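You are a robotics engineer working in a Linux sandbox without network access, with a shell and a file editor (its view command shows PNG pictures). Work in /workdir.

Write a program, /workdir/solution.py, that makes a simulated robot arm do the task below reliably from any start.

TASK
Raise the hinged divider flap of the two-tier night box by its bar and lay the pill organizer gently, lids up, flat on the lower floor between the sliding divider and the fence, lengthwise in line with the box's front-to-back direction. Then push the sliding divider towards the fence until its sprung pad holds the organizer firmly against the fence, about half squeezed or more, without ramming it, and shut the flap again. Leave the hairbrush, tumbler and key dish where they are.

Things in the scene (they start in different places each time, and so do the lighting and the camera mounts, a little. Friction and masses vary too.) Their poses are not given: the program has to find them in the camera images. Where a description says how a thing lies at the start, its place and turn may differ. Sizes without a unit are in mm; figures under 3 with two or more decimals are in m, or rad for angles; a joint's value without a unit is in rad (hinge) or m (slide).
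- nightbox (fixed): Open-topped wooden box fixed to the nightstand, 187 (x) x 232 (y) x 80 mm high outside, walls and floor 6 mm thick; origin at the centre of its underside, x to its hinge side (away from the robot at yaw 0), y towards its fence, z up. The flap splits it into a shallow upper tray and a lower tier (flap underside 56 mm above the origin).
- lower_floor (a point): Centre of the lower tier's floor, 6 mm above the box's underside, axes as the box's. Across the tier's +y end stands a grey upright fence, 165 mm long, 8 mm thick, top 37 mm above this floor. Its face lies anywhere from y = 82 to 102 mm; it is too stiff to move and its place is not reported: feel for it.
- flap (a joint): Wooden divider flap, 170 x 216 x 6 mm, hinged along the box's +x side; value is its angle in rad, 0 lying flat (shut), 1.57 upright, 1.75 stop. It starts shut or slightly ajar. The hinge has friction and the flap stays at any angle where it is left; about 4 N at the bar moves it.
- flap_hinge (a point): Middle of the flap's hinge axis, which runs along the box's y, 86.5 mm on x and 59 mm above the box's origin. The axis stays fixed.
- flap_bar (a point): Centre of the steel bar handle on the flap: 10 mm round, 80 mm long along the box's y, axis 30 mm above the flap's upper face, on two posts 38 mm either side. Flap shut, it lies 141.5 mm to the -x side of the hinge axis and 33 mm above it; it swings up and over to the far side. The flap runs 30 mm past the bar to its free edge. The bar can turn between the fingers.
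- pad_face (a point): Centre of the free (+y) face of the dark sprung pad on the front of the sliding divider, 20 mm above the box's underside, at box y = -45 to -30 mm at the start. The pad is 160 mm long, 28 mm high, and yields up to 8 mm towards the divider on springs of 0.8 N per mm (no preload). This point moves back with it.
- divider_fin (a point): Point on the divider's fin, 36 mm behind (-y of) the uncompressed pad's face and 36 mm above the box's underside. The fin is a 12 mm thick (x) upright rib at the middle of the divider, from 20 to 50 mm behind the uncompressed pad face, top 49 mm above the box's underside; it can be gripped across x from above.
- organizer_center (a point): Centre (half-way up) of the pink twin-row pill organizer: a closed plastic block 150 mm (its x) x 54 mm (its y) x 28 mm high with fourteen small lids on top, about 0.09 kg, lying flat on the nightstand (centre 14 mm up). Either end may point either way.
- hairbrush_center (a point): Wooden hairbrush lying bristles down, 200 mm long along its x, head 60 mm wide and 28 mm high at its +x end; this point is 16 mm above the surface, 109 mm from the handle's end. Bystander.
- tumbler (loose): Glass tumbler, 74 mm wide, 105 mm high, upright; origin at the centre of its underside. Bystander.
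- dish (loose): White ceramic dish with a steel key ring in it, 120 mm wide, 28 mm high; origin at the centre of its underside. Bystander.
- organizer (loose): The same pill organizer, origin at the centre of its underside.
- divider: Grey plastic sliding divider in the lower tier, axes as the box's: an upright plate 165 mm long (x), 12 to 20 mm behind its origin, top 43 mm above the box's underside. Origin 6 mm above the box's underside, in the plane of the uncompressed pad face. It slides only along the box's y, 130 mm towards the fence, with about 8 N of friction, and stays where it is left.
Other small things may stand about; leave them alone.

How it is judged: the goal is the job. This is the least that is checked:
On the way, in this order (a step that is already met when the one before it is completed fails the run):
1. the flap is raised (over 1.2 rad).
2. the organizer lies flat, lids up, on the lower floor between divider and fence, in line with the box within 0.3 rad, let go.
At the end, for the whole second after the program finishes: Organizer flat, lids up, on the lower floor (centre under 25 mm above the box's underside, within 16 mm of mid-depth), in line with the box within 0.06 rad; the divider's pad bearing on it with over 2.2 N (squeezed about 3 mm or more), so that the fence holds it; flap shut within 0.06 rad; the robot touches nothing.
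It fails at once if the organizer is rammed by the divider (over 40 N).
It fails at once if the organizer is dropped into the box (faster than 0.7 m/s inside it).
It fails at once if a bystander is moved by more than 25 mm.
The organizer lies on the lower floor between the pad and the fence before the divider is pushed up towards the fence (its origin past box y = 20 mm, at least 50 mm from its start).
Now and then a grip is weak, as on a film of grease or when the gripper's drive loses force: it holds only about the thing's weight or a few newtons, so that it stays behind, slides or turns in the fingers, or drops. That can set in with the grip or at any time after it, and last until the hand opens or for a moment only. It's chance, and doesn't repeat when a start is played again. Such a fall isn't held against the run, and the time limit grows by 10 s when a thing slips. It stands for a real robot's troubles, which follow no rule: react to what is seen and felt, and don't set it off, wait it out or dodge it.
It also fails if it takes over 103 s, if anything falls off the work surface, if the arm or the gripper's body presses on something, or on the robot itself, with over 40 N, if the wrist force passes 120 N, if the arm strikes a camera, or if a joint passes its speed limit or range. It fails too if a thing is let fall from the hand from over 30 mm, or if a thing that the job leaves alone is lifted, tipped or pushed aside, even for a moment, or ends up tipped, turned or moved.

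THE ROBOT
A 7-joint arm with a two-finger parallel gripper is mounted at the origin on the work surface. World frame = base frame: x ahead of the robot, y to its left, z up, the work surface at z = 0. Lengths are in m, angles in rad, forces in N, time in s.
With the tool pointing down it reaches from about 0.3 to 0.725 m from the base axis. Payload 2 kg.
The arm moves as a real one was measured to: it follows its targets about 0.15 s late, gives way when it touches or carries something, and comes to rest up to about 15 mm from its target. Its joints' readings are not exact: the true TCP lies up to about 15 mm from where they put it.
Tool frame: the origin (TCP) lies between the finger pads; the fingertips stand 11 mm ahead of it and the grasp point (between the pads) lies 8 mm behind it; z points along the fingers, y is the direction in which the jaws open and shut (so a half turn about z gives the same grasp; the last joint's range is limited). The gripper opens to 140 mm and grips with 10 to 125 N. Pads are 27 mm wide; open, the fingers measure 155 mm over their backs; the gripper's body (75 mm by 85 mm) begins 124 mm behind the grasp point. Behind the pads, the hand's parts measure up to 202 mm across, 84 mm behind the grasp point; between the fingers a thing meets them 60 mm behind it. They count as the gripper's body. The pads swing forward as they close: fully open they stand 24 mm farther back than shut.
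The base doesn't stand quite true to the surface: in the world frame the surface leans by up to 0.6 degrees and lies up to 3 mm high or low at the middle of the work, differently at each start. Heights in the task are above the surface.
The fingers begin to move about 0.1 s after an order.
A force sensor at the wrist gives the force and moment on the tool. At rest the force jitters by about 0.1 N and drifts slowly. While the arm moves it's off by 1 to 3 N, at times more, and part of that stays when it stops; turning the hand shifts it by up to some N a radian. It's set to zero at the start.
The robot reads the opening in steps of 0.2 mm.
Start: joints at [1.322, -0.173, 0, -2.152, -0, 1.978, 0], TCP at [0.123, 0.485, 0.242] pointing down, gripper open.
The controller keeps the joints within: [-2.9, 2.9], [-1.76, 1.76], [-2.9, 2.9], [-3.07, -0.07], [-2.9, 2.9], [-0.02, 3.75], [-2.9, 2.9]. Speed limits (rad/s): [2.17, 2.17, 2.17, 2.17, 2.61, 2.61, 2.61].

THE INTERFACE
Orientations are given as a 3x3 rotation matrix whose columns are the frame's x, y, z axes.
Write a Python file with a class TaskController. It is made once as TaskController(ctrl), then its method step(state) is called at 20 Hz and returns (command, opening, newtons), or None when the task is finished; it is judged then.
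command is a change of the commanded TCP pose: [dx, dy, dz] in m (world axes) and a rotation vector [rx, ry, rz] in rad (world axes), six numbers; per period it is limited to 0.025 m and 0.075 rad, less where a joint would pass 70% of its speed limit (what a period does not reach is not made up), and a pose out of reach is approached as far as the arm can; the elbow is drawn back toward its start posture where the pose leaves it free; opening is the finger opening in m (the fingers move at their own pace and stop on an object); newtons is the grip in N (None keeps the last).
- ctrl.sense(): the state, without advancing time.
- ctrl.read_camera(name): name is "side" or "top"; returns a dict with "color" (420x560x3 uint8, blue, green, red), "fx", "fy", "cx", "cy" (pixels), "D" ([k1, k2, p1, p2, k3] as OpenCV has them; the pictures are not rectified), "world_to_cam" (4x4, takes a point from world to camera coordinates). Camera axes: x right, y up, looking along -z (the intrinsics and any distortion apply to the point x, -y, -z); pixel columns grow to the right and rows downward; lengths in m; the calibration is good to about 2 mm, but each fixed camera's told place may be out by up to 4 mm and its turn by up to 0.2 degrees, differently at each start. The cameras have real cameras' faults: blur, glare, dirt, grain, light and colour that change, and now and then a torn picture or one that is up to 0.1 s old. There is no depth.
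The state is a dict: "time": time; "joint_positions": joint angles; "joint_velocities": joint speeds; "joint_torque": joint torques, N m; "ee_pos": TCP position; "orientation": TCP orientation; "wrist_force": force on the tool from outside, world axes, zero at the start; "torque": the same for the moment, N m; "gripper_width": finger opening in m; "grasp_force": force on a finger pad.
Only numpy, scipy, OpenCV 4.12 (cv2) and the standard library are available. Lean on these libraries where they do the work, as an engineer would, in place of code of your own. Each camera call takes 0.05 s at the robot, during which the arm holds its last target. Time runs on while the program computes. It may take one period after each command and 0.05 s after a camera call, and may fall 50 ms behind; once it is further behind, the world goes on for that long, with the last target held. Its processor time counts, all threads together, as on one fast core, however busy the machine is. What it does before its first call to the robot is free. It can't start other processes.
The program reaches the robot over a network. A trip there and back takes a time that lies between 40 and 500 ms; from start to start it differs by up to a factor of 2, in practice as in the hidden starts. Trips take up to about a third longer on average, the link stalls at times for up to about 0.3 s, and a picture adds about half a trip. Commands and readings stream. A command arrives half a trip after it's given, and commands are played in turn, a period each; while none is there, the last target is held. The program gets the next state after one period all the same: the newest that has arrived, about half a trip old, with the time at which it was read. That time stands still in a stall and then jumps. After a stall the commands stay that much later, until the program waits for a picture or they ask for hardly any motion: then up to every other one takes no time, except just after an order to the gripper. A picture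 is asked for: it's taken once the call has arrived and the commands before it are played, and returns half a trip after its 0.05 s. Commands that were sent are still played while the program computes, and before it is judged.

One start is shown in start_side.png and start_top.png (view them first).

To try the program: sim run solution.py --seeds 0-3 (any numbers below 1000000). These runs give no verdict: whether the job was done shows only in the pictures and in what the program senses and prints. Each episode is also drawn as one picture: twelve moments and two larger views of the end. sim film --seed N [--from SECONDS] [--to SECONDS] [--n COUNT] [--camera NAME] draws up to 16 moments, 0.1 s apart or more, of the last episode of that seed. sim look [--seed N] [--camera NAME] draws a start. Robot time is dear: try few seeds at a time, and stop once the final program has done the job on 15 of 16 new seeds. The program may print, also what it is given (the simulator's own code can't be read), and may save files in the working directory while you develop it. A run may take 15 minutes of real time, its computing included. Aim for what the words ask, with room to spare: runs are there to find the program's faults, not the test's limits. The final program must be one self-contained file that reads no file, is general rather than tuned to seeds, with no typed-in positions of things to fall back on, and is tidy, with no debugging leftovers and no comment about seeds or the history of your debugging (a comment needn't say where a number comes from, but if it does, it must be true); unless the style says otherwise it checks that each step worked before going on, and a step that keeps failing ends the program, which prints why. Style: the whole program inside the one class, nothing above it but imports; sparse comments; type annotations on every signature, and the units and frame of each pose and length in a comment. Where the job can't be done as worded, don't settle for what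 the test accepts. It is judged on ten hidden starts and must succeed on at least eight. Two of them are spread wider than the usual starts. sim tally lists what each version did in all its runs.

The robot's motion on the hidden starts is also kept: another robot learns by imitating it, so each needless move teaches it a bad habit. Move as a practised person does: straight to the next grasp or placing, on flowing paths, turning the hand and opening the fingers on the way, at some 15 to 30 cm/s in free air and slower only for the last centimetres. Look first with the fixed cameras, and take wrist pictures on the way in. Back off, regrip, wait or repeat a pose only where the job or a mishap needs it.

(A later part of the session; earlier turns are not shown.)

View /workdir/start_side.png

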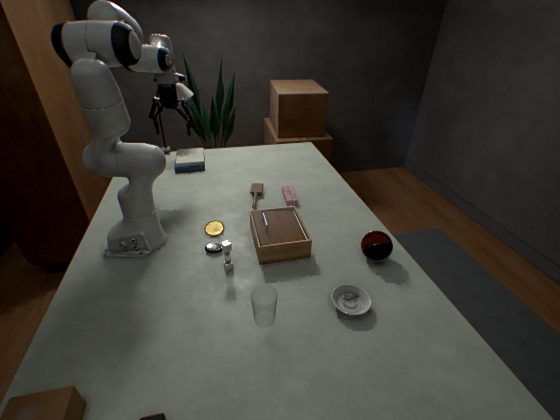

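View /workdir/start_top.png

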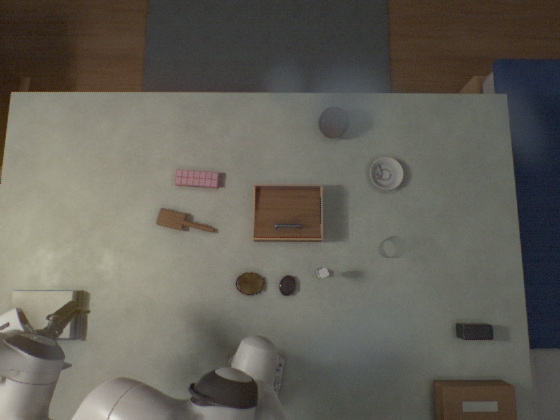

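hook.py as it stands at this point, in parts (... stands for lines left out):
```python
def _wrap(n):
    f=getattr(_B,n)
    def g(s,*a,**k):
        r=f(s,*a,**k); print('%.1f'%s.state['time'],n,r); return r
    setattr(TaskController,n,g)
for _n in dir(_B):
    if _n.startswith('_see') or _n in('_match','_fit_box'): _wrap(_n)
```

```bash
cd /workdir; cat > armsim.py <<'E'
# offline arm model identified from my own logs, for tuning the servo only
import numpy as np
from scipy.spatial.transform import Rotation as Ro
LK=((0,.333,0),(0,0,-1),(0,.316,1),(.0825,0,1),(-.0825,.384,-1),(0,0,1),(.088,0,1))
def fk(q):
    F,o,ax,os=np.eye(3),np.zeros(3),[],[]
    for (a,d,t),x in zip(LK,q):
        c,s,f=np.cos(x),np.sin(x),1-abs(t);o=o+a*F[:,0];F=F@[[c,-s,0],[f*s,f*c,-t],[t*s,t*c,f]];o=o+d*F[:,2];ax.append(F[:,2]);os.append(o)
    p=o+.34*F[:,2];J=lambda p:np.c_[np.cross(ax,p-np.array(os)),ax].T
    return p,F,J(p),J(o+.107*F[:,2])
class Arm:
    def __init__(s,rng,var=.25):
        s.q=np.array([1.322,-.169,0,-2.151,0,1.9785,0]);s.qt=s.q.copy();s.v=np.zeros(7);s.p,s.R=fk(s.q)[:2];s.t=0
        s.f=np.array([.2,.7,.25,.56,.44,.6,.32])*np.exp(var*rng.normal(size=7))
    def step(s,c):
        s.p=s.p+c[:3];s.R=Ro.from_rotvec(c[3:]).as_matrix()@s.R
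        for k in range(2):
            p,R,J,_=fk(s.qt);Ji=np.linalg.pinv(J);s.qt=s.qt+Ji@np.r_[s.p-p,Ro.from_matrix(s.R@R.T).as_rotvec()]-(k==0)*.03*s.qt[2]*(np.eye(7)-Ji@J)[:,2]
        Jf=fk(s.q)[3];g=lambda a,b:Jf.T*np.repeat([a,b],3)@Jf
        K=g(750,15)+np.diag([40,30,50,25,35,25,10]);D=g(28,1.6)+np.diag([4.3,7.7,4.9,6.2,4,2.3,1.2]);M=g(4.2,0)+np.diag([.2,.65,.1,.1,.05,.06,.02]);h=.0125
        A=M+h*D
        for _ in range(4):
            b=M@s.v+h*K@(s.qt-s.q);v=s.v
            for it in range(12):
                for i in range(7):
                    r=b[i]-A[i]@v+A[i,i]*v[i];v[i]=(r-max(-h*s.f[i],min(h*s.f[i],r)))/A[i,i]
            s.q=s.q+h*v
        s.t+=.05
    def state(s):
        p,R,_,_=fk(s.q);return dict(time=s.t,joint_positions=s.q.copy(),joint_velocities=s.v.copy(),ee_pos=p,orientation=R,wrist_force=np.zeros(3),gripper_width=.03)
def trial(T,seed,**kw):
    rng=np.random.default_rng(seed);arm=Arm(rng,.25 if seed else 0);out=[]
    class C(T):
        def _job(s):
            s.sent=s._reading();s._retarget(s.sent);s.box=np.array([.55,-.14,-.2]) if not seed else rng.uniform([.45,-.2,-.25],[.57,.05,.25])
            B=lambda x,y,z,a:s._box_pose([x,y,z],a);h=np.pi/2;ox,oy,oa=(-.095,.28,-.5) if not seed else rng.uniform([-.12,.22,-1],[.1,.35,2])
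            for R,V,zc in [([B(-.17,.13,.185,h),B(-.05,0,.145,h)],[.3,.25],0),([B(-.05,0,.1,h)],[.07],.125),([B(.03,0,.2,h),B(.13,0,.2,h)],[.13,.13],0),
                ([B(.13,0,.28,h),B(.02,.15,.28,(h+oa)/2),B(ox,oy,.13,oa),B(ox,oy,.05,oa),B(ox,oy,.015,oa)],[.2,.28,.28,.15,.06],.04),
                ([B(ox,oy,.13,oa),B(-.005,.028,.12,0)],[.2,.25],0),([B(-.002,.028,.11,0),B(-.002,.028,.03,0)],[.05,.1],.1),
                ([B(-.002,.028,.085,0),B(0,-.085,.11,h),B(0,-.085,.07,h),B(0,-.085,.034,h)],[.15,.2,.12,.06],.065),
                ([B(0,0,.034,h)],[.05],0),([B(0,0,.1,h),B(.02,0,.28,h),B(.13,0,.27,h),B(.13,0,.195,h)],[.22,.22,.22,.07],.24)]:
                P=s._path(R,V);e=[np.zeros(6)]
                for p in np.r_[P,[P[-1]]*14]:
                    s.target=p.copy();yield
                    H=s._hand()
                    if R[-1][2]+.005<H[2]<zc and np.hypot(*(H-R[-1])[:2])<.04:e.append(H-R[-1])
                e=np.array(e)
                if zc:out.append(np.r_[e[abs(e[:,0]).argmax(),0],e[abs(e[:,1]).argmax(),1],(H-R[-1])[2],e[-1,4],e[-1,5]])
    c=C(None);c.__dict__.update(kw);Q=[np.zeros(6)]*int(rng.integers(4,8))
    while (r:=c.step(arm.state())) is not None: Q.append(r[0]);arm.step(Q.pop(0))
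    return np.array(out)*1e3
E
python3 - <<'E'
s=open('solution.py').read()
a=s.index("    def _servo(self)"); b=s.index("    def _path(self")
s=s[:a]+'''    def _servo(self) -> np.ndarray:
        """The command that makes the true hand follow the target: it leads by as much as the
        arm's springs must stretch to overcome friction, damping and inertia."""
        jacobian = self._jacobian(self.state["ee_pos"])
        arm = jacobian[:, :7]
        speed = np.linalg.norm(arm @ self.rates / self._bound(1.0))
        if self.free and self.fresh and speed < self.VS:
            self.trim += self.G * np.clip(self._path_error(), -self._bound(0.006), self._bound(0.006))
        elif self.free:
            self.trim *= self.LK
        self.trim = np.clip(self.trim, -self._bound(0.012), self._bound(0.012))
        stride = self.AL * (self.target - self.expected[-1])
        self.expected.append(self.expected[-1] + stride)
        rates = np.linalg.pinv(arm) @ stride / self.DT
        self.slack = np.clip(self.slack*self.SL + np.clip(rates / self.V0, -1, 1), -1, 1)
        flange = self._jacobian(self._on_hand(np.array([0, 0, self.FLANGE])))[:, :7]
        spring, damper, mass = (np.diag(joints) + flange.T * np.repeat(tool, 3) @ flange
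                                for joints, tool in (self.SPRING, self.DAMPER, self.MASS))
        torque = self.FR*self.FRICTION * self.slack + damper @ rates + self.MS*mass @ (rates - self.rates) / self.DT
        self.rates = rates
        wanted = (self.expected[-1] - jacobian @ self.offsets + self.trim
                  + arm @ np.linalg.solve(spring, torque))
        change = wanted - self.sent
        change /= max(1.0, np.linalg.norm(change[:3]) / 0.024, np.linalg.norm(change[3:]) / 0.072,
                      max(abs(np.linalg.pinv(arm) @ change) / self.JOINT_STEP))
        before = Rotation.from_euler("XYZ", self.sent[3:])
        self.sent = self.sent + change
        after = Rotation.from_euler("XYZ", self.sent[3:])
        return np.r_[change[:3], (after * before.inv()).as_rotvec()]

    def _path_error(self) -> np.ndarray:
        """Pose error to the nearest recently expected pose, as the link's delay varies."""
        recent = np.array(self.expected)[-12:-2]
        errors = ndimage.zoom(recent, (8, 1), order=1, mode="nearest") - self._hand()
        return errors[np.argmin(np.linalg.norm(errors / self._bound(1.0), axis=1))]

    def _retarget(self, pose: np.ndarray) -> None:
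        self.target = pose.copy()
        self.expected.extend([pose.copy()] * self.expected.maxlen)

'''+s[b:]
a=s.index("    # How far friction"); b=s.index("    def __init__")
s=s[:a]+'''    # The arm's impedance: per joint (N m, rad, s), and at the flange (linear, angular).
    SPRING = ((40, 30, 50, 25, 35, 25, 10), (750, 15))
    DAMPER = ((4.3, 7.7, 4.9, 6.2, 4.0, 2.3, 1.2), (28, 1.6))
    MASS = ((0.1, 0.6, 0.05, 0.05, 0.02, 0.05, 0.01), (4.0, 0))
    FRICTION = np.array([0.2, 0.7, 0.25, 0.56, 0.44, 0.6, 0.32])  # N m
    JOINT_STEP = np.repeat([0.072, 0.087], [4, 3])  # rad per period
    VS=.13;G=.06;LK=.95;AL=.5;V0=.02;FR=.9;MS=1;SL=1

'''+s[b:]
s=s.replace("    WRIST_CAP = -0.411\n","    WRIST_CAP = -0.411\n    FLANGE = -0.233\n").replace("        self.last_target = np.zeros(6)\n","        self.rates = np.zeros(7)  # joint speeds wanted, rad/s\n").replace("        self.delay = 4  # periods from a command to its first effect in the state\n","").replace("maxlen=40","maxlen=12")
open('solution.py','w').write(s)
E
cat > tune.py <<'E'
import os;os.environ['OMP_NUM_THREADS']='1'
from armsim import *
import sol1,solution
from multiprocessing import Pool
np.set_printoptions(precision=1,suppress=True,linewidth=200)
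def f(a): return trial(sol1.TaskController if a[0] is None else solution.TaskController,a[1],**(a[0] or {}))
with Pool(4) as p:
  for kw in [None,{},dict(G=0),dict(G=.03),dict(G=.1),dict(VS=1),dict(VS=.05),dict(V0=.06),dict(V0=.007),dict(SL=.8),dict(SL=.5),dict(FR=1.05),dict(FR=.75),dict(MS=.5),dict(AL=.35)]:
    R=np.array(p.map(f,[(kw,s) for s in range(12)]))
    if not kw: print(R[0].T)
    print(kw,np.sqrt((R**2).mean((0,1))),abs(R).max((0,1)),np.sqrt((R[...,:2]**2).sum(2).mean(0)))
E
time python3 tune.py
```

```text
[[-12.8  -2.3  -4.   -3.4   2.1]
 [ -1.7  -5.3   3.9   9.5  -2.3]
 [ -1.4  -3.5  -2.7  -8.   -0.1]
 [ 31.5 -12.6   8.7  14.9  27.6]
 [ -3.9 -39.7   7.4   9.4   4. ]]
None [ 7.   4.7  2.7 22.6 14.9] [12.8  9.6  8.  61.8 51.1] [10.6  7.   7.8  9.1  6.9]
[[-0.6  0.3 -0.7  0.2 -1.6]
 [ 0.3  0.6  0.7 -0.3  0.2]
 [-1.2 -0.3 -0.2 -1.3 -0.2]
 [ 0.3  1.9  0.5  1.5  0.1]
 [ 0.2 -0.2 -3.2  4.6 -0.6]]
{} [1.8 1.2 0.7 3.2 3.6] [ 5.4  3.8  2.5 11.4 13.1] [2.1 1.1 3.4 1.4 2. ]
{'G': 0} [1.3 0.8 0.6 3.2 3.2] [ 5.8  3.   2.1 14.7 14.3] [1.3 1.4 2.  1.2 1.7]
{'G': 0.03} [1.4 1.  0.6 3.2 3.4] [ 5.2  2.7  2.2 12.1 14.2] [1.6 1.2 2.3 1.2 1.7]
{'G': 0.1} [2.7 1.5 1.  2.6 3.8] [ 8.2  4.7  2.9  8.  11.2] [2.5 1.  5.6 1.4 2.5]
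{'VS': 1} [2.4 1.6 1.3 4.2 4.3] [ 5.7  4.1  3.1 10.3 14.5] [2.7 2.6 4.  1.8 2.9]
{'VS': 0.05} [1.6 1.  0.6 3.8 3.3] [ 6.   2.9  2.2 16.8 13. ] [1.8 1.4 3.  1.3 1.5]
{'V0': 0.06} [1.9 1.3 0.8 3.6 4.1] [ 5.5  3.7  2.5 11.8 13.1] [2.3 1.2 3.7 1.4 1.9]
{'V0': 0.007} [1.7 1.  0.7 3.  3.3] [ 5.2  3.7  2.5  8.1 12.8] [1.7 1.  3.2 1.3 2. ]
{'SL': 0.8} [1.5 1.1 0.7 2.9 3.5] [ 4.4  2.7  1.8  8.1 13.8] [1.8 1.1 2.8 1.3 2. ]
{'SL': 0.5} [1.5 1.1 0.7 3.1 3.5] [ 4.2  2.5  1.9  8.6 12.1] [1.8 1.1 2.7 1.3 2. ]
{'FR': 1.05} [2.1 1.3 1.  3.3 4.4] [ 6.2  4.5  2.7 11.6 11.8] [2.5 1.1 4.1 1.3 2. ]
{'FR': 0.75} [1.7 1.1 0.6 3.7 3.2] [ 4.6  3.1  2.2 11.1 14. ] [1.7 1.2 2.9 1.7 2.2]
{'MS': 0.5} [2.1 1.3 1.3 3.4 3.5] [ 5.3  3.9  2.5 11.6 12.4] [2.8 1.3 3.6 1.6 2.6]
{'AL': 0.35} [1.6 1.  0.6 2.8 3. ] [ 5.1  3.7  1.5  8.9 13.7] [1.6 1.1 3.3 1.2 1.6]

real	1m29.809s
user	5m18.634s
sys	0m0.186s
```

```bash
cd /workdir; python3 - <<'E'
s=open('solution.py').read()
def rep(a,b):
    global s
    assert s.count(a)==1,(a,s.count(a)); s=s.replace(a,b)
def span(a,b,new):
    global s
    i=s.index(a); j=s.index(b,i); s=s[:i]+new+s[j:]
rep("    VS=.13;G=.06;LK=.95;AL=.5;V0=.02;FR=.9;MS=1;SL=1\n","")
rep("[0.2, 0.7, 0.25, 0.56, 0.44, 0.6, 0.32]","[0.2, 0.6, 0.22, 0.48, 0.38, 0.52, 0.28]")
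span("        speed = np.linalg.norm(arm @ self.rates","        flange = self._jac","""        if self.free and np.linalg.norm(arm @ self.rates / self._bound(1.0)) > 0.11:
            self.trim *= 0.95
        elif self.free and self.fresh:
            error = np.clip(self._path_error(), -self._bound(0.006), self._bound(0.006))
            self.trim = np.clip(self.trim + 0.05 * error, -self._bound(0.015), self._bound(0.015))
        stride = 0.4 * (self.target - self.expected[-1])
        self.expected.append(self.expected[-1] + stride)
        rates = np.linalg.pinv(arm) @ stride / self.DT
        self.slack = np.clip(0.7 * self.slack + np.clip(rates / 0.012, -1, 1), -1, 1)
""")
span("        torque = self.FR","        self.rates = rates","""        torque = self.FRICTION * self.slack + damper @ rates + mass @ (rates - self.rates) / self.DT
""")
rep("    BAR_SEAT = -0.004\n","    BAR_SEAT = -0.004\n    # Height of the TCP over the underside of the gripped organizer, m.\n    GRIP_HEIGHT = 0.016\n")
rep("        self.offsets = np.zeros(10)  # reading errors: 7 joints (rad), base (world, m)\n","""        self.backdrop = np.zeros(0)  # brightness of the side picture without the hand
        self.pad_y: float | None = None  # box y of the pad face before it is pushed, m
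        self.offsets = np.zeros(10)  # reading errors: 7 joints (rad), base (world, m)
        self.doubt = np.diag(np.repeat([0.006, 0.003], [7, 3]) ** 2)  # their covariance
""")
span("    def _job(self)","    def _open_angle",'''    def _job(self) -> Generator:
        self.sent = self._reading()
        self._retarget(self.sent)
        organizer, angle = self._survey()
        self.opening = 0.036
        above = self._bar_pose(angle) + self._up(0.05)
        cruise = above + 0.25 * (self.target - above)
        cruise[2] = above[2] + 0.04
        yield from self._move([cruise, above], [0.29, 0.24])
        yield from self._calibrate_hand()
        angle = yield from self._swing_flap(angle, self._open_angle(), [])
        yield from self._stow(organizer, self._leave_bar(angle))
        yield from self._grip_fin()
        yield from self._push_divider()
        yield from self._swing_flap(angle, 0.0, self._out_of_box(angle))
        yield from self._move(self._leave_bar(0.0), [0.18])
        print("Done: organizer clamped, flap shut.")

    def _swing_flap(self, angle: float, goal: float,
                    route: list[np.ndarray]) -> Generator[None, None, float]:
        """Takes the flap by its bar to the goal angle; returns the angle reached."""
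        for _ in range(4):
            arrived = ((yield from self._grip_bar(angle, route))
                       and (yield from self._follow_arc(angle, goal)))
            angle = self._hand_angle()
            yield from self._release(0.024)
            if arrived:
                return angle
            print("The flap did not follow; taking the bar again.")
            yield from self._move(self._leave_bar(angle), [0.15])
            yield from self._settle(0.01)
            side = self._look("side")
            self._sight_fingers(side)
            angle, route = self._see_flap(side), []
        raise RuntimeError(f"the flap would not {'open' if goal else 'shut'}")

    def _grip_bar(self, angle: float, route: list[np.ndarray]) -> Generator[None, None, bool]:
        seat = self._bar_pose(angle)
        # On a steep flap one finger has to pass between flap and bar.
        steep = angle > 0.9
        seat[:3] += self._box_axis(0) * (0.001 if steep else 0.0)
        self.opening = 0.029 if steep else 0.036
        near = seat + self._up(0.035)
        poses = [*route, seat + self._up(0.08), near] if steep else [near]
        path = self._path([*poses, seat], [0.24] * (len(poses) - 1) + [0.11, 0.07])
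        if (yield from self._descend(path, poses[len(route)][2] - 0.01, 7.0)):
            return False
        yield from self._grasp(30.0)
        return 0.006 < self.state["gripper_width"] < 0.014

    def _follow_arc(self, start: float, goal: float) -> Generator[None, None, bool]:
        """Swings the gripped bar about the hinge; returns whether it got to the goal."""
        rest = self.forces[0]
        give = 0.0  # along the arc's radius, m
        end = goal + 0.03 if goal else -0.09
        for _ in range(5):
            brake = start if goal else min(start, 0.1)
            sweep = np.r_[np.arange(start, brake, -0.052),
                          np.arange(brake, end, 0.052 if goal else -0.02), end]
            for angle in np.r_[self._smooth(sweep), [end] * 12]:
                pose = self._bar_pose(angle)
                radial = pose[:3] - self._in_world(self.HINGE)
                radial /= np.linalg.norm(radial)
                force = self.forces[-1] - rest
                excess = force @ radial - np.clip(force @ radial, -3, 3)
                give = np.clip(give + 6e-5 * excess, -0.015, 0.015)
                self.target = pose + np.r_[give * radial, 0, 0, 0]
                yield
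                if self.state["gripper_width"] < 0.004 or np.linalg.norm(force) > 35.0:
                    return False
                if goal:
                    if angle == end and self._speed() < 0.012 and self._hand_angle() > goal - 0.04:
                        return True
                elif force[2] > 8.0 and self._speed() < 0.012 and self._hand_angle() < 0.05:
                    return True
            start, end = end, end + (0.04 if goal else -0.05)
        return False

    def _stow(self, home: np.ndarray, route: list[np.ndarray]) -> Generator:
        """Brings the organizer from its spot to the lower floor, again if it gets lost."""
        spot = home
        x, y, _ = self._in_box(np.r_[home[:2], 0])
        past_flap = self._in_world([(x + self._in_box(self.target[:3])[0]) / 2,
                                    np.sign(y) * 0.15, route[-1][2]])
        route = [*route, np.r_[past_flap, 0, 0, (self._seat(home)[5] + self.target[5]) / 2]]
        for attempt in range(4):
            if ((yield from self._pick(spot, route)) and (yield from self._carry())
                    and (yield from self._lay_down())):
                return
            print("The organizer is not in the hand.")
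            if attempt == 0 and self.held_at < 0.045 and self._near(spot, 0.02):
                route = [self._seat(spot) + self._up(0.07)]
                self.opening = 0.078
                continue
            spot, route = (yield from self._find_again(home)), []
            x, y, _ = self._in_box(np.r_[spot[:2], 0])
            if (abs(x) < 0.018 and self.pad_y + 0.022 < y < 0.078
                    and abs(np.sin(spot[2] - self.box[2])) < 0.25):
                return
        raise RuntimeError("the organizer could not be kept in the hand")

    def _seat(self, spot: np.ndarray) -> np.ndarray:
        """Hand pose that grips the organizer at a spot, with the least turning overall."""
        yaw = self.box[2] + (spot[2] - self.box[2] + 0.8) % np.pi - 0.8
        floor = self.BERTH[2] if self._over_box(spot, 0.0) else 0.0
        return np.array([*spot[:2], floor + self.GRIP_HEIGHT, 0, 0, yaw])

    def _pick(self, spot: np.ndarray, route: list[np.ndarray]) -> Generator[None, None, bool]:
        seat = self._seat(spot)
        above = seat + self._up(min(0.11, [self.target, *route][-1][2] - seat[2]))
        path = self._path([*route, above, seat + self._up(0.03), seat],
                          [0.26] * (len(route) + 1) + [0.16, 0.07])
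        crest = int(np.argmax(path[:, 2] > path[:, 2].max() - 0.001))
        yield from self._follow(path[:crest])
        self.opening, self.held_at = 0.078, np.inf
        if (yield from self._descend(path[crest:], 0.11, 6.0)):
            if self.target[2] > seat[2] + 0.008:
                return False
            self.target[2] += 0.008
        if self.pad_y is None:
            # The arm is clear of the box now: look while the fingers close.
            self.opening = 0.0
            yield
            self.pad_y = self._see_divider(self._look("top"))
        yield from self._grasp(40.0)
        return not self._lost()

    def _lost(self) -> bool:
        if abs(self.state["gripper_width"] - self.ORGANIZER[1]) > 0.008:
            return True
        self.held_at = self._hand()[2]
        return False

    def _carry(self) -> Generator[None, None, bool]:
        self.free = True
        hover = self._box_pose(self.BERTH + [-0.002, 0, 0.095 + self.GRIP_HEIGHT], 0.0)
        lifted = np.r_[self.target[:2], hover[2] + 0.015, self.target[3:]]
        route = [lifted, hover]
        x, y, _ = self._in_box(lifted[:3])
        if x > -0.06 and abs(y) > 0.14:
            # Keep the turning organizer clear of the raised flap's side edge.
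            turn = np.clip(np.arctan2(x + 0.02, abs(y) - 0.19), 0.5, 1.4)
            bend = np.sign(y) * (0.108 + 0.105 * np.tan(turn / 2))
            route.insert(1, self._box_pose([-0.026, bend, lifted[2] - 0.005],
                                           0.35 * (lifted[5] - hover[5])))
        path = self._path(route, [0.2] + [0.24] * (len(route) - 1))
        return not (yield from self._follow(path, self._lost))

    def _lay_down(self) -> Generator[None, None, bool]:
        """Lowers the organizer until the floor bears it; returns False if it got lost."""
        for nudge in (0.0, 0.0, 0.005, -0.005):
            yield from self._settle(0.006)
            slide, sag, pitch = self._see_held(self._look("side"))
            if self._lost():
                return False
            down = self._box_pose(self.BERTH + [nudge - slide, 0, self.GRIP_HEIGHT + sag], 0.0)
            down[3:5] = -np.clip(pitch, -0.15, 0.3) * self._box_axis(1)[:2]
            above = np.r_[down[:2], self.target[2] - 0.004, down[3:]]
            path = self._path([above, down + self._up(0.012), down - self._up(0.02)],
                              [0.06, 0.10, 0.025])
            touched = yield from self._descend(path, above[2] - 0.002, 3.5, self._lost)
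            if self._lost():
                return False
            if touched and self.target[2] < down[2] + 0.018:
                yield from self._release(0.068)
                return True
            print("The organizer did not reach the floor; lining it up again.")
            yield from self._move([above + self._up(0.004)], [0.12])
        raise RuntimeError("the organizer would not go down to the lower floor")

    def _find_again(self, home: np.ndarray) -> Generator[None, None, np.ndarray]:
        """Moves the arm out of the top camera's way and returns the organizer's spot."""
        self.free = True
        lookouts = [np.r_[home[:2], 0.18, self.target[3:]],
                    np.r_[self._in_world([-0.12, -0.1, 0.2]), self.target[3:]]]
        front = np.r_[self._in_world([-0.06, 0.15, 0.18]), self.target[3:]]
        for lookout in lookouts[::1 if self._over_box(self._hand(), 0.02) else -1]:
            raised = np.r_[self.target[:2], max(self.target[2], 0.14), self.target[3:]]
            yield from self._move([raised, front, lookout], [0.2, 0.25, 0.25])
            top = self._look("top")
            spot = self._see_organizer(top, self._tints(top)[1])
            if spot is not None:
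                if self._see_lids(top, spot) < 0.01:
                    raise RuntimeError("the organizer fell and no longer lies lids up")
                yield from self._move([front] if self._over_box(spot, 0.02) else [], [0.25])
                return spot
        raise RuntimeError("the organizer fell and cannot be found")

    def _grip_fin(self) -> Generator:
        seat = self._box_pose([0, self.pad_y - self.FIN_GRIP, 0.034], np.pi / 2)
        opening = 0.034
        for _ in range(4):
            lifted = np.r_[self.target[:2], max(self.target[2], 0.085), self.target[3:]]
            path = self._path([lifted, seat + self._up(0.078), seat + self._up(0.035), seat],
                              [0.17, 0.22, 0.12, 0.07])
            clear = int(np.argmax(path[:, 2] > 0.07))
            yield from self._follow(path[:clear])
            self.opening = opening
            touched = yield from self._descend(path[clear:], 0.1, 7.0)
            if touched and self.target[2] > 0.045:
                on_wall = self.target[2] > 0.075
                seat[:3] += self._box_axis(1) * (0.006 if on_wall else -0.004)
                opening = 0.046
            else:
                yield from self._grasp(40.0)
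                if 0.006 < self.state["gripper_width"] < 0.017:
                    return
                yield from self._release(opening)
                seat[:3] += self._box_axis(1) * 0.008
            print("The divider's fin was missed; trying again.")
        raise RuntimeError("the divider's fin could not be gripped")

    def _push_divider(self) -> Generator:
        """Slides the divider until the pad's springs add their full force to its friction."""
        ahead, rest, start = self._box_axis(1), self.forces[0], self.target[:3].copy()
        drag, speed, pressed = [], 0.0, 0
        while pressed < 3:
            sent = self.pad_y + (self.target[:3] - start) @ ahead
            if self.fresh:
                travel = (self._hand()[:3] - start) @ ahead
                push = (rest - self.forces[-1]) @ ahead
                if push > 32.0 or sent > 0.125:
                    yield from self._release(0.029)
                    raise RuntimeError("the divider jammed" if push > 32.0
                                       else "the divider did not meet the organizer")
                if 0.018 < travel < 0.052:
                    drag.append(push)
                firm = self.pad_y + travel > 0.022 and drag and push > np.median(drag) + 6.0
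                pressed = pressed + 1 if firm else 0
            pace = 0.08 if sent < 0.036 else 0.025 * (self.fresh and not pressed)
            speed += np.clip(pace - speed, -0.015, 0.012)
            self.target[:3] += ahead * speed * self.DT
            yield
        yield from self._release(0.029)

''')
rep("    # Size in the organizer's","    FIN_GRIP = 0.042  # along y, from the pad face back to where the fin is gripped\n    # Size in the organizer's")
rep("        self.offsets = np.zeros(10)","        self.held_at = 0.0  # world z of the hand when it last held the organizer, m\n        self.offsets = np.zeros(10)")
span("    def _descend(self","    # ---- Geometry",'''    def _descend(self, path: np.ndarray, ceiling: float, limit: float,
                 stop: Callable[[], bool] | None = None) -> Generator[None, None, bool]:
        """Plays a path that ends downwards and lets the hand arrive. Below the ceiling (world
        z, m) an upward force over the limit (N) ends it; returns whether it ended early."""
        rest = np.median(self.forces, axis=0)[2]

        def touched() -> bool:
            nonlocal rest
            if self._hand()[2] > ceiling or not self._near(path[-1], 0.025):
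                rest = np.median(self.forces, axis=0)[2]
            elif min(self.forces[-1][2], self.forces[-2][2]) - rest > limit:
                return True
            return bool(stop and stop())

        if not ((yield from self._follow(path, touched))
                or (yield from self._settle(0.004, touched))):
            return False
        self._retarget(np.r_[self.target[:2], self._hand()[2], self.target[3:]])
        return True

    def _settle(self, tolerance: float,
                stop: Callable[[], bool] | None = None) -> Generator[None, None, bool]:
        """Waits, a second at most, for the hand to be slow and within tolerance (m);
        returns whether stop() cut that short."""
        for _ in range(20):
            if np.linalg.norm((self.target - self._hand())[:3]) < tolerance and self._speed() < 0.03:
                break
            yield
            if stop and stop():
                return True
        return False

    def _grasp(self, newtons: float) -> Generator:
        self.opening, self.grip, self.free = 0.0, newtons, False
        start = width = self.state["gripper_width"]
        for _ in range(30):
            yield
            if self.fresh:
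                before, width = width, self.state["gripper_width"]
                begun = width < start - 0.002 or self.state["grasp_force"] > newtons / 2
                if begun and before - width < 0.0004:
                    return

    def _release(self, opening: float) -> Generator:
        """Opens the fingers (m) and takes the strain out of the arm."""
        self.opening = opening
        if not self.free:
            self.target[:3] += 0.75 * (self._hand() - self.target)[:3]
        for _ in range(25):
            yield
            if self.state["gripper_width"] > opening - 0.008:
                break
        self.free = True

''')
rep("    def _box_axis(self",'''    def _over_box(self, place: np.ndarray, margin: float) -> bool:
        """Whether a spot or pose is within the box's outline, widened by a margin (m)."""
        return all(abs(self._in_box(np.r_[place[:2], 0])) < np.array(self.BOX) / 2 + margin)

    def _near(self, place: np.ndarray, distance: float) -> bool:
        """Whether the hand is within a distance (m) of a spot or pose, seen from above."""
        return np.hypot(*(self._hand()[:2] - place[:2])) < distance

    def _box_axis(self''')
rep("    def _on_hand(self",'''    def _speed(self) -> float:
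        arm = self._jacobian(self.state["ee_pos"])[:3, :7]
        return np.linalg.norm(arm @ self.state["joint_velocities"])

    def _on_hand(self''')
rep('''tuple[np.ndarray, float, dict]:
        """Finds the box and aligns both cameras on it. Returns the organizer's spot,
        the flap's angle and a side picture without the hand."""''','''tuple[np.ndarray, float]:
        """Finds the box and aligns both cameras on it; returns the organizer's spot and the
        flap's angle."""''')
rep("                return organizer, self._see_flap([top, side], np.arange(0, 0.4, 0.01)), side\n","""                self.backdrop = side["color"].max(axis=2)
                return organizer, self._see_bar([top, side])
""")
span("    def _see_flap(self","    def _finger_solids",'''    def _see_lids(self, top: dict, spot: np.ndarray) -> float:
        """How much darker the gaps between the lids are than the lids, as a share."""
        x, y = np.meshgrid(np.arange(-6, 7) * self.ORGANIZER[0] / 14, np.linspace(-0.02, 0.02, 12))
        points = self._put(np.dstack([x, y, 0 * x + self.ORGANIZER[2]]), spot)
        green = self._sample(top["color"][..., 1].astype(np.float32), self._project(top, points))
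        return 1 - green[:, 1::2].mean() / green[:, ::2].mean()

    def _see_bar(self, views: Sequence[dict]) -> float:
        """The angle of the nearly shut flap, from where its bar shows against the wood."""
        x, y = np.meshgrid(np.arange(-0.012, 0.0125, 0.0015), np.arange(-0.058, 0.059, 0.002))
        patch = self.BAR + np.dstack([x, y, 0 * x + 0.003])
        angles = np.arange(0, 0.4, 0.01)
        places = np.array([self._on_flap(patch, angle) for angle in angles])
        bar = (abs(y) < 0.041) & (abs(x) < 0.005)
        return angles[np.argmax(sum(self._greyness(view, places, bar) for view in views))]

    def _see_flap(self, side: dict) -> float:
        """The flap's angle, from the outline of its outer half."""
        corners = np.array([[-0.08, -0.108], [-0.1715, -0.108], [-0.1715, 0.108], [-0.08, 0.108]])
        edges = np.array([[[*corners[i], z], [*corners[i + 1], z]]
                          for i in range(3) for z in (-0.003, 0.003)]
                         + [[self.BAR + [x, y, z] for y in (-0.04, 0.04)]
                            for x, z in ((-0.005, 0), (0.005, 0), (0, -0.005), (0, 0.005))])
        angles = np.arange(0, 1.76, 0.01)
        angle = max(angles, key=lambda a: self._edge_score(side, self._in_world(self._on_flap(edges, a))))
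        return angle if angle > 0.3 else self._see_bar([side])

    def _see_divider(self, top: dict) -> float:
        """Box y of the pad face (m), from the grey pad, plate and fin."""
        x, y = np.meshgrid(np.arange(-0.04, 0.041, 0.002), np.arange(-0.06, 0.012, 0.0015))
        faces = np.arange(-0.045, -0.0295, 0.001)
        places = np.array([np.dstack([x, y + face, 0 * x + 0.043]) for face in faces])
        divider = (abs(y + 0.01) < 0.01) | ((abs(x) < 0.006) & (abs(y + 0.03) < 0.02))
        return faces[np.argmax(self._greyness(top, places, divider))]

    def _see_held(self, side: dict) -> tuple[float, float, float]:
        """How the organizer sits in the fingers: its shift along the box's x and downwards
        (m), and its pitch about the box's y. Zeros if the picture does not tell."""
        corners = np.array(list(product((-0.5, 0.5), (-0.5, 0.5), (0, 1)))) * self.ORGANIZER
        corners[:, 2] -= self.GRIP_HEIGHT
        hand, pink = self._hand(), self._tints(side)[1]
        fits = []
        for pitch in np.arange(-5, 6) * 0.06:
            solid = Rotation.from_euler("ZY", [hand[5], pitch]).apply(corners) + hand[:3]
            fits.append((*self._match(side, pink, solid[None], 7), pitch))
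        score, pixels, pitch = max(fits, key=lambda fit: fit[0])
        if score < 0.45:
            return 0.0, 0.0, 0.0
        slope = self._slope(side, hand[:3]) @ np.c_[self._box_axis(0), [0, 0, -1]]
        slide, sag = np.linalg.solve(slope, pixels)
        return slide, np.clip(sag, 0, 0.018), pitch if abs(pitch) > 0.1 else 0.0

    def _calibrate_hand(self) -> Generator:
        """Estimates the reading errors from the wrist cap (top view) and fingers (side view)."""
        ring = np.linspace(0, 2 * np.pi, 24)
        cap = np.c_[0.0305 * np.cos(ring), 0.0305 * np.sin(ring), np.full(24, self.WRIST_CAP)]
        yield from self._settle(0.01)
        top = self._look("top")
        light = top["color"].max(axis=2)
        self._sight(top, np.clip(1.3 - light / np.median(light), 0, 1), cap[None], 14, 0, (1.0, 1.5))
        if not any(self._sight_fingers(self._look("side")) for _ in range(4)):
            raise RuntimeError("the hand was not found in the side picture")

    def _sight_fingers(self, side: dict) -> bool:
        ratio = (side["color"].max(axis=2) + 2.0) / (self.backdrop + 2.0)
        shade = np.clip((0.85 - ratio / np.median(ratio[::4, ::4])) / 0.6, 0, 1)
        return self._sight(side, shade, self._finger_solids(), 8, 9, (0.3, 0.5))

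    def _sight(self, view: dict, evidence: np.ndarray, solids: np.ndarray, reach: int,
               crop: int, noise: tuple[float, float]) -> bool:
        """Kalman update of the reading errors from parts of the hand (tool frame) in a
        picture; reach, crop and noise are in pixels. Returns whether they were found."""
        solids = self._on_hand(solids)
        score, pixels = self._match(view, evidence, solids, reach, crop)
        if score < 0.5 or max(abs(pixels)) >= reach:
            return False
        centre, before = solids.mean(axis=(0, 1)), self._hand()
        rows = self._slope(view, centre) @ self._jacobian(centre)[:3]
        gain = self.doubt @ rows.T @ np.linalg.inv(rows @ self.doubt @ rows.T + np.diag(noise) ** 2)
        self.offsets = self.offsets + gain @ pixels
        self.doubt = self.doubt - gain @ rows @ self.doubt
        self._retarget(self.target + self._hand() - before)
        return True

''')
rep("link + [0.0245, -0.165], link + [0.008, -0.1625]","link + [0.0245, -0.169], link + [0.008, -0.1665]")
rep("link[1] - 0.089","link[1] - 0.093")
rep("    @staticmethod\n    def _sample(",'''    def _slope(self, view: dict, point: np.ndarray) -> np.ndarray:
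        """2 x 3: pixels per m that a world point moves."""
        return (self._project(view, point + 0.001 * np.eye(3)) - self._project(view, point)).T / 0.001

    @staticmethod
    def _sample(''')
rep("    def _search(self",'''    def _greyness(self, view: dict, places: np.ndarray, shape: np.ndarray) -> np.ndarray:
        """For each grid of box-frame points: how much greyer the shape is than its surround."""
        blue, _, red = cv2.split(cv2.GaussianBlur(view["color"].astype(np.float32), (0, 0), 0.7) + 8)
        weights = ndimage.gaussian_filter(shape.astype(float), 1).ravel()
        pixels = self._project(view, self._in_world(places.reshape(len(places), -1, 3)))
        return self._sample(blue / red, pixels) @ (weights - weights.mean())

    def _search(self''')
open('solution.py','w').write(s)
E
cat > touch.py <<'E'
# development only: after the job, touch the shut flap and a wall to measure the calibration error
_j=TaskController._job
def _job(s):
    yield from _j(s)
    s.opening=0.; h=np.pi/2
    yield from s._descend(s._path([s._box_pose([0,-.07,.13],h),s._box_pose([0,-.07,.09],h),s._box_pose([0,-.07,.05],h)],[.2,.1,.025]),.095,4)
    print('Z ERR (est-true)',round(s._hand()[2]*1e3-73,1))
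    yield from s._move([s.target+s._up(.007)],[.05]); f=s.forces[-1]
    yield from s._follow(s._path([s.target-np.r_[s._box_axis(1)*.055,0,0,0]],[.025]),lambda:(s.forces[-1]-f)@s._box_axis(1)>4)
    print('Y ERR',round(s._in_box(s._hand()[:3])[1]*1e3+96.5,1))
TaskController._job=_job
E
sed -i "s/_n in('_match','_fit_box')/_n in('_fit_box',)/; s/r=f(s,\*a,\*\*k); print('%.1f'%s.state\['time'\],n,r)/r=f(s,*a,**k); print('%.1f'%s.state['time'],n,np.array(r))/" hook.py
cat >> hook.py <<'E'
_m=_B._match
def _match(s,v,e,so,reach,crop=0):
    r=_m(s,v,e,so,reach,crop)
    if reach!=7: print('match %.2f'%r[0],r[1])
    return r
TaskController._match=_match
E
cat > o4.py <<'E'
from off import *
L,P,box,sh=pickle.load(open('data/first.pkl','rb'));t=T(None);t.box=box
for p in P:p['shift']=sh[p['name']]
print(t._see_divider(P[4]),[t._see_flap(P[i]) for i in(1,5,6,8)],t._see_bar(P[:2]))
t.state=P[5]['st'];t.offsets=P[5]['offsets'];t0=time.process_time();print(t._see_held(P[5]),time.process_time()-t0)
E
python3 o4.py; FAULT=touch.py ./go.sh 2; python3 show.py 2 8
```

```text
-0.03299999999999999 [np.float64(0.1), np.float64(1.72), np.float64(0.65), np.float64(0.04)] 0.08
(np.float64(-0.00036117183326813724), np.float64(0.0), 0.0) 0.04615477300000004
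seed 2: ran (41.63 s, 0.19 s of it while the program computed)
  peaks (forces smoothed over 0.04 s; joint_speed as a share of its limit): {'wrist_N': 21.67, 'joint_speed': 0.59}
  printed:
    0.4 _fit_box [ 0.5509 -0.142  -0.2033]
    0.4 _fit_box [ 0.5518 -0.1415 -0.1954]
    0.4 _see_organizer [0.5145 0.1532 2.4239]
    0.4 _see_bar 0.08
    match 0.86 [-0.25 -1.  ]
    match 0.92 [-1.25  0.  ]
    12.7 _see_divider -0.03499999999999999
    15.5 _see_held [0.0069 0.     0.    ]
    The divider's fin was missed; trying again.
    Done: organizer clamped, flap shut.
    Z ERR (est-true) 1.6
    Y ERR -11.8
seed 2 drawn, picture: /workdir/pics/film_6_2.png
1 run
0.00 job/move/follow T -544 529 240 | H -544.3 528.9 240.4 | r -0 0 -0 | F 0.0 0.0 0.0 | w 140.0 0
1.00 job/move/follow T -495 476 234 | H -541.9 525.4 238.8 | r -4 1 -7 | F -1.6 1.6 0.8 | w 88.4 0
1.40 job/move/follow T -416 392 223 | H -475.7 454.3 231.7 | r -3 6 -10 | F 1.5 -1.4 -1.6 | w 36.0 0
1.79 job/move/follow T -338 307 212 | H -399.6 372.6 221.3 | r 4 3 -9 | F -0.3 -0.2 -0.7 | w 36.0 0
2.18 job/move/follow T -259 223 201 | H -322.2 291.3 210.8 | r 7 -3 -6 | F 0.2 2.5 -0.2 | w 36.0 0
2.60 job/move/follow T -182 139 189 | H -248.3 205.1 199.4 | r 12 -3 -2 | F -0.2 0.2 0.2 | w 36.0 0
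3.00 job/move/follow T -116 69 170 | H -168.8 125.7 186.4 | r 2 -5 -1 | F 0.7 -0.7 0.6 | w 36.0 0
3.39 job/move/follow T -58 6 151 | H -105.7 56.4 166.6 | r -6 3 0 | F -0.1 -0.4 0.9 | w 36.0 0
3.65 job/calibrate_hand/settle T -52 0 149 | H -68.0 16.8 153.9 | r 1 10 1 | F 1.3 -1.8 -0.1 | w 36.0 0
3.77 job/calibrate_hand/settle T -52 0 149 | H -58.1 4.5 148.6 | r -1 15 1 | F 0.2 -0.4 -0.0 | w 36.0 0
3.90 grip_bar/descend/follow T -55 1 149 | H -57.8 -1.7 147.3 | r -5 14 -5 | F 0.3 -0.3 -0.0 | w 36.0 0
4.58 grip_bar/descend/follow T -53 0 135 | H -57.2 -0.9 147.5 | r -3 17 -4 | F 0.1 0.1 0.5 | w 36.0 0
4.98 grip_bar/descend/follow T -52 0 106 | H -52.7 -0.5 128.4 | r 1 3 -2 | F -0.2 -0.5 -2.2 | w 36.0 0
5.33 grip_bar/descend/settle T -52 0 99 | H -51.9 0.2 113.0 | r 2 0 -2 | F 0.3 0.1 -0.1 | w 36.0 0
5.38 grip_bar/descend/settle T -52 0 99 | H -52.2 0.1 108.9 | r 2 1 -2 | F -0.4 0.3 -0.9 | w 36.0 0
5.58 swing_flap/grip_bar/grasp T -52 0 99 | H -52.3 -0.2 100.2 | r -0 2 -1 | F -0.6 0.2 -0.0 | w 36.0 0
5.78 swing_flap/grip_bar/grasp T -52 0 99 | H -52.2 0.2 99.5 | r 1 3 -1 | F 0.0 -0.1 0.5 | w 36.0 0
6.08 job/swing_flap/follow_arc T -52 -0 99 | H -50.4 0.4 99.1 | r 1 -2 0 | F 2.1 0.1 -0.1 | w 8.1 32
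6.18 job/swing_flap/follow_arc T -51 0 102 | H -50.5 0.5 98.9 | r 2 -2 0 | F 1.9 -0.4 -0.1 | w 8.1 32
6.57 job/swing_flap/follow_arc T -27 0 146 | H -50.2 0.5 98.9 | r 4 -3 -0 | F -0.4 -1.2 -3.7 | w 8.1 32
6.97 job/swing_flap/follow_arc T 19 0 183 | H -36.0 -0.7 132.7 | r 7 13 4 | F -2.1 -2.2 -5.6 | w 8.1 31
7.36 job/swing_flap/follow_arc T 77 -0 200 | H -0.9 -2.5 174.6 | r 2 33 5 | F -7.7 -0.8 0.3 | w 8.1 30
7.78 job/swing_flap/follow_arc T 131 -0 193 | H 58.2 -4.0 204.9 | r -1 32 1 | F -8.4 -1.3 7.7 | w 8.1 29
8.18 job/swing_flap/follow_arc T 137 -0 194 | H 126.2 -4.7 204.3 | r -10 1 2 | F -0.7 -2.7 10.5 | w 7.9 30
8.38 job/swing_flap/release T 136 -3 200 | H 136.1 -4.7 201.0 | r -10 -6 3 | F -1.4 -2.5 7.8 | w 7.9 30
8.58 job/swing_flap/release T 136 -3 200 | H 136.3 -4.6 200.9 | r -6 -7 3 | F -1.8 -3.2 6.8 | w 7.9 30
8.78 stow/pick/follow T 136 -3 200 | H 136.3 -4.1 200.8 | r -0 -8 2 | F 0.6 -1.1 0.1 | w 23.6 0
8.98 stow/pick/follow T 136 -3 217 | H 136.3 -0.9 199.9 | r 6 -8 6 | F 0.3 0.1 -0.1 | w 24.0 0
9.38 pick/descend/follow T 117 22 279 | H 138.9 -0.6 214.9 | r 9 -14 180 | F -0.1 -0.3 -1.4 | w 24.0 0
9.78 pick/descend/follow T 64 93 280 | H 122.4 21.3 275.9 | r 18 -7 504 | F 1.0 -2.8 0.4 | w 42.2 0
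10.18 pick/descend/follow T 11 161 264 | H 62.0 93.0 279.5 | r 9 3 495 | F -1.0 -1.9 -0.6 | w 78.0 0
10.58 pick/descend/follow T -41 220 198 | H 11.6 160.3 263.8 | r 4 -1 480 | F 0.6 -0.1 1.0 | w 78.0 0
10.98 pick/descend/follow T -89 275 130 | H -39.3 218.4 197.1 | r -2 -6 447 | F 0.1 0.3 -0.0 | w 78.0 0
11.38 pick/descend/follow T -95 282 66 | H -88.0 270.5 133.1 | r -6 -9 74 | F -1.6 -1.3 -0.5 | w 78.0 0
11.78 pick/descend/follow T -95 282 27 | H -93.6 281.3 67.1 | r 1 -1 5 | F -0.6 -0.5 0.7 | w 78.0 0
12.17 pick/descend/settle T -95 282 16 | H -94.8 283.4 28.4 | r 3 4 7 | F -0.3 0.5 -1.0 | w 78.0 0
12.38 job/stow/pick T -95 282 16 | H -95.5 283.1 17.3 | r 3 6 6 | F -0.8 -0.2 -0.1 | w 78.0 0
12.43 stow/pick/grasp T -95 282 16 | H -95.6 282.7 15.5 | r 2 6 6 | F -0.7 -0.5 -0.2 | w 78.0 0
12.88 stow/pick/grasp T -95 282 16 | H -95.1 282.9 15.9 | r 2 4 6 | F -0.6 0.1 -0.5 | w 52.3 44
12.93 stow/carry/follow T -95 282 16 | H -95.2 282.8 15.8 | r 2 4 6 | F -0.7 -0.6 2.5 | w 52.3 44
13.29 stow/carry/follow T -95 282 55 | H -95.0 282.9 16.1 | r 2 4 6 | F -0.7 -0.1 -1.1 | w 52.3 44
13.69 stow/carry/follow T -92 273 125 | H -92.2 281.7 69.1 | r -4 -8 -11 | F -0.2 -0.7 -0.8 | w 52.3 44
14.09 stow/carry/follow T -63 193 127 | H -84.9 257.9 125.2 | r -14 -11 -137 | F 0.3 0.7 0.3 | w 52.3 44
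14.48 stow/carry/follow T -32 105 122 | H -56.0 175.2 124.6 | r -8 -5 -142 | F -1.1 -1.2 -0.1 | w 52.3 44
14.89 stow/carry/follow T -5 32 117 | H -27.2 87.0 119.7 | r -6 -3 -107 | F -0.2 0.3 -0.8 | w 52.3 44
15.09 stow/lay_down/settle T -4 28 117 | H -10.6 46.9 116.2 | r -6 -5 -34 | F -1.7 -1.1 -0.4 | w 52.3 44
15.29 lay_down/descend/follow T -4 28 117 | H -2.5 27.6 114.8 | r -9 -8 -4 | F -0.3 -1.1 -0.8 | w 52.3 44
15.88 lay_down/descend/follow T -9 28 99 | H -2.4 26.5 114.8 | r -8 -8 -6 | F -0.3 -0.0 -0.2 | w 52.3 44
16.29 lay_down/descend/follow T -9 28 59 | H -10.4 27.1 89.3 | r -3 8 -2 | F -0.0 -0.1 -0.6 | w 52.3 44
16.69 lay_down/descend/follow T -9 28 31 | H -9.2 27.5 51.2 | r -1 6 -0 | F -1.1 -0.5 -1.3 | w 52.3 44
17.09 lay_down/descend/follow T -9 28 21 | H -9.1 27.6 29.3 | r -0 5 0 | F -0.5 -0.3 -1.2 | w 52.3 44
17.49 lay_down/descend/follow T -9 28 11 | H -10.0 28.1 21.0 | r 1 4 0 | F -0.1 -0.6 2.3 | w 52.3 44
17.58 stow/lay_down/release T -9 28 21 | H -9.8 28.1 20.8 | r 1 3 -0 | F -0.9 -0.5 5.9 | w 52.3 44
17.88 stow/lay_down/release T -9 28 21 | H -9.8 28.1 20.6 | r 3 3 -1 | F -1.8 -0.9 10.3 | w 52.3 45
17.94 job/grip_fin/follow T -9 28 21 | H -9.6 28.1 20.8 | r 3 3 -1 | F -0.9 -0.8 -0.2 | w 62.3 0
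18.29 job/grip_fin/follow T -9 28 55 | H -9.7 29.0 20.8 | r 4 2 -1 | F -0.3 -0.3 0.6 | w 68.0 0
18.38 grip_fin/descend/follow T -9 27 70 | H -9.5 29.0 21.1 | r 4 2 -13 | F -0.0 -0.5 -0.2 | w 68.0 0
18.68 grip_fin/descend/follow T -7 10 90 | H -4.7 30.0 50.4 | r 4 -15 -274 | F 0.4 0.1 0.3 | w 68.0 0
18.97 grip_fin/descend/follow T -5 -24 98 | H -5.6 22.0 84.7 | r 7 -16 -646 | F -0.6 0.7 0.1 | w 34.0 0
19.48 grip_fin/descend/follow T -2 -57 107 | H -2.1 -13.0 94.9 | r 12 -16 -582 | F -0.8 -0.1 0.1 | w 34.0 0
19.89 grip_fin/descend/follow T -0 -77 93 | H -0.4 -48.3 104.8 | r 15 -15 -369 | F -1.9 0.2 -0.2 | w 34.0 0
20.28 grip_fin/descend/follow T 0 -77 55 | H -1.9 -70.9 97.8 | r 22 -2 -24 | F -0.2 -0.5 0.0 | w 34.0 0
20.69 grip_fin/descend/follow T 0 -77 34 | H -0.1 -73.2 58.2 | r 19 3 -9 | F 0.8 0.7 -1.0 | w 34.0 0
20.84 job/grip_fin/follow T 0 -77 54 | H 0.1 -73.7 54.0 | r 17 2 -7 | F -3.3 1.0 13.4 | w 34.0 7
21.09 grip_fin/descend/follow T 0 -77 72 | H 0.1 -73.7 53.7 | r 16 1 -5 | F -4.6 2.5 20.5 | w 34.0 10
21.49 grip_fin/descend/follow T -0 -81 90 | H 2.4 -77.2 61.4 | r -0 -4 8 | F 0.5 -0.5 -1.8 | w 43.7 0
21.88 grip_fin/descend/follow T 0 -81 54 | H 1.1 -80.3 94.8 | r -2 -3 5 | F 0.8 -1.6 2.2 | w 46.0 0
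22.29 grip_fin/descend/follow T 0 -81 34 | H -1.4 -80.9 57.4 | r 2 6 3 | F -0.0 -0.4 0.1 | w 46.0 0
22.44 grip_fin/descend/settle T 0 -81 34 | H -1.5 -80.9 47.7 | r 2 6 3 | F -0.6 -0.8 0.0 | w 46.0 0
22.68 job/grip_fin/grasp T 0 -81 34 | H -1.4 -80.9 35.2 | r 2 6 3 | F 0.2 -0.4 -0.5 | w 46.0 0
23.09 job/grip_fin/grasp T 0 -81 34 | H -1.0 -81.0 33.5 | r 2 5 3 | F 0.2 -0.1 0.3 | w 36.2 0
23.29 job/push_divider T 0 -80 34 | H 1.1 -81.2 33.8 | r -1 -0 4 | F -2.5 1.3 5.1 | w 10.4 43
23.49 job/push_divider T -0 -72 34 | H 1.1 -81.2 33.8 | r -1 -0 4 | F -2.6 1.3 5.1 | w 10.4 43
23.89 job/push_divider T -0 -40 34 | H 1.0 -80.8 33.9 | r -6 2 11 | F 0.1 -5.0 2.6 | w 10.4 42
24.24 job/push_divider T 0 -8 34 | H 1.4 -67.0 34.1 | r -20 5 12 | F 0.0 -8.8 2.6 | w 10.4 42
24.68 job/push_divider T 0 5 34 | H 2.1 -31.4 34.3 | r -22 4 12 | F 0.6 -8.9 1.4 | w 10.4 42
25.06 job/push_divider T 0 15 34 | H 2.4 -14.7 34.4 | r -21 4 13 | F -0.1 -9.2 2.1 | w 10.4 42
25.49 job/push_divider T 0 24 34 | H 2.6 -9.7 34.5 | r -28 5 13 | F -0.4 -13.2 2.9 | w 10.4 42
25.89 job/push_divider/release T 2 2 34 | H 2.7 -7.3 34.6 | r -37 7 14 | F 0.3 -17.4 2.4 | w 10.4 42
26.28 job/push_divider/release T 2 2 34 | H 2.4 -6.8 34.2 | r -41 9 8 | F -0.1 -1.6 -1.1 | w 18.3 0
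26.34 grip_bar/descend/follow T 2 2 35 | H 2.2 -1.9 33.5 | r -30 7 3 | F -0.6 -7.4 -0.7 | w 28.5 9
26.68 grip_bar/descend/follow T 2 2 82 | H 2.2 -2.7 33.4 | r -21 5 -3 | F 0.4 -1.2 -0.4 | w 29.0 0
27.09 grip_bar/descend/follow T 9 1 175 | H 4.2 -2.8 64.1 | r -18 -1 -5 | F -0.1 1.0 -2.5 | w 29.0 0
27.48 grip_bar/descend/follow T 24 0 264 | H 6.8 -2.0 159.9 | r -12 -1 -8 | F 0.5 -0.7 -0.9 | w 29.0 0
27.89 grip_bar/descend/follow T 105 -0 273 | H 20.4 -2.2 251.3 | r -9 -1 -8 | F -1.0 -0.2 1.5 | w 29.0 0
28.29 grip_bar/descend/follow T 134 -0 243 | H 95.3 -3.0 272.8 | r -4 0 -6 | F 1.2 -0.7 0.2 | w 29.0 0
28.68 grip_bar/descend/follow T 134 -0 210 | H 133.2 -1.9 248.4 | r 2 10 -2 | F 1.6 -0.2 0.5 | w 29.0 0
29.09 grip_bar/descend/follow T 134 -0 193 | H 134.6 -1.1 211.6 | r 1 7 -1 | F 0.3 -0.7 -0.3 | w 29.0 0
29.18 grip_bar/descend/settle T 134 -0 193 | H 136.4 -1.1 209.4 | r -0 0 -1 | F 0.6 -0.4 3.0 | w 29.0 0
29.49 grip_bar/descend/settle T 134 -0 193 | H 138.8 -0.7 196.7 | r -3 -11 -0 | F 3.1 -0.3 2.3 | w 29.0 1
29.89 grip_bar/descend/settle T 134 -0 193 | H 138.8 -0.6 195.5 | r -3 -11 0 | F 2.1 -0.6 2.7 | w 29.0 1
30.19 swing_flap/grip_bar/grasp T 134 -0 193 | H 138.8 -0.6 195.5 | r -3 -11 0 | F 2.2 -0.8 2.6 | w 29.0 1
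30.28 swing_flap/grip_bar/grasp T 134 -0 193 | H 138.8 -0.6 195.5 | r -3 -11 0 | F 2.3 -0.7 2.8 | w 29.0 1
30.63 swing_flap/grip_bar/grasp T 134 -0 193 | H 136.8 -0.2 192.9 | r -2 -6 1 | F 5.6 -0.4 16.0 | w 8.9 14
30.94 job/swing_flap/follow_arc T 133 -0 193 | H 137.3 -0.2 193.1 | r -2 -8 1 | F 0.5 -1.3 3.3 | w 8.1 33
31.09 job/swing_flap/follow_arc T 128 -0 194 | H 137.3 -0.2 193.1 | r -2 -8 1 | F 0.4 -1.5 3.1 | w 8.1 33
31.49 job/swing_flap/follow_arc T 74 -0 200 | H 133.5 -0.0 194.4 | r -3 -11 1 | F 5.3 -2.0 1.3 | w 8.1 32
31.89 job/swing_flap/follow_arc T 16 -0 182 | H 80.9 0.6 202.5 | r -10 -20 3 | F 4.4 -0.5 2.5 | w 8.1 31
32.29 job/swing_flap/follow_arc T -29 0 143 | H 19.5 1.9 185.3 | r -8 -15 4 | F 3.1 0.1 4.2 | w 8.1 31
32.69 job/swing_flap/follow_arc T -52 0 99 | H -26.3 3.6 143.9 | r -5 -12 6 | F 1.8 0.8 3.0 | w 8.1 33
33.09 job/swing_flap/follow_arc T -57 0 78 | H -47.4 4.9 103.9 | r -6 -18 7 | F 1.9 3.9 2.1 | w 8.1 34
33.48 job/swing_flap/release T -54 4 83 | H -52.5 5.4 85.9 | r -4 -12 6 | F 0.7 4.3 11.2 | w 8.1 35
33.83 job/move/follow T -54 4 83 | H -52.8 5.7 85.9 | r -3 -11 7 | F -0.0 0.2 0.5 | w 18.1 0
33.89 job/move/follow T -54 4 84 | H -55.2 5.7 84.6 | r -1 -4 7 | F -1.2 -0.8 0.4 | w 23.8 0
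34.28 job/move/follow T -54 4 132 | H -57.6 5.8 81.6 | r 0 3 7 | F 0.4 0.0 -0.2 | w 24.0 0
34.58 descend/follow T -54 4 143 | H -55.1 5.5 111.7 | r -0 3 7 | F -0.9 0.5 0.2 | w 24.0 0
34.69 descend/follow T -52 1 143 | H -55.4 5.4 128.3 | r -1 3 6 | F 0.2 0.1 -0.2 | w 24.0 0
35.09 descend/follow T -14 -51 133 | H -53.4 1.7 139.6 | r -2 -2 0 | F -0.9 0.7 -0.2 | w 0.0 0
35.49 descend/follow T 0 -70 103 | H -12.1 -50.8 129.9 | r -8 -7 -2 | F 0.6 -0.2 -0.2 | w 0.0 0
35.89 descend/follow T 0 -70 83 | H -3.0 -69.0 101.5 | r 3 12 -3 | F 0.4 0.1 0.1 | w 0.0 0
36.29 descend/follow T 0 -70 73 | H -2.3 -70.9 82.3 | r 3 13 -4 | F -0.3 0.0 -0.1 | w 0.0 0
36.67 move/follow T 0 -70 75 | H -1.8 -71.2 74.6 | r 1 9 -4 | F -2.4 0.2 6.3 | w -0.0 3
37.08 move/follow T 0 -70 81 | H -1.7 -71.2 74.8 | r 1 8 -4 | F -0.0 -0.3 0.7 | w -0.0 0
37.24 follow T 0 -70 82 | H -1.6 -71.1 74.9 | r 1 8 -4 | F 0.0 -0.2 -0.1 | w -0.0 0
37.49 follow T 0 -73 82 | H -0.4 -70.3 77.2 | r -0 4 -3 | F 0.2 -0.2 0.0 | w -0.0 0
37.88 follow T 0 -82 82 | H -0.5 -73.1 78.2 | r 0 2 1 | F 0.1 -0.4 0.5 | w -0.0 0
38.27 follow T 0 -92 82 | H -1.0 -80.3 78.8 | r 0 1 2 | F -0.5 -0.7 -0.2 | w -0.0 0
38.68 follow T 0 -102 82 | H -0.4 -90.3 80.8 | r -2 -4 2 | F -0.2 0.2 -0.3 | w -0.0 0
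39.08 follow T 0 -112 82 | H 0.1 -99.9 82.6 | r -3 -8 1 | F -0.1 -0.0 -0.3 | w -0.0 0
39.49 follow T 0 -121 82 | H 1.1 -108.0 82.3 | r -0 -10 -0 | F -0.8 1.8 0.8 | w -0.0 1
39.74  T 0 -125 82 | H 1.0 -108.3 82.4 | r 7 -11 -0 | F -0.6 4.7 1.1 | w -0.0 3
```

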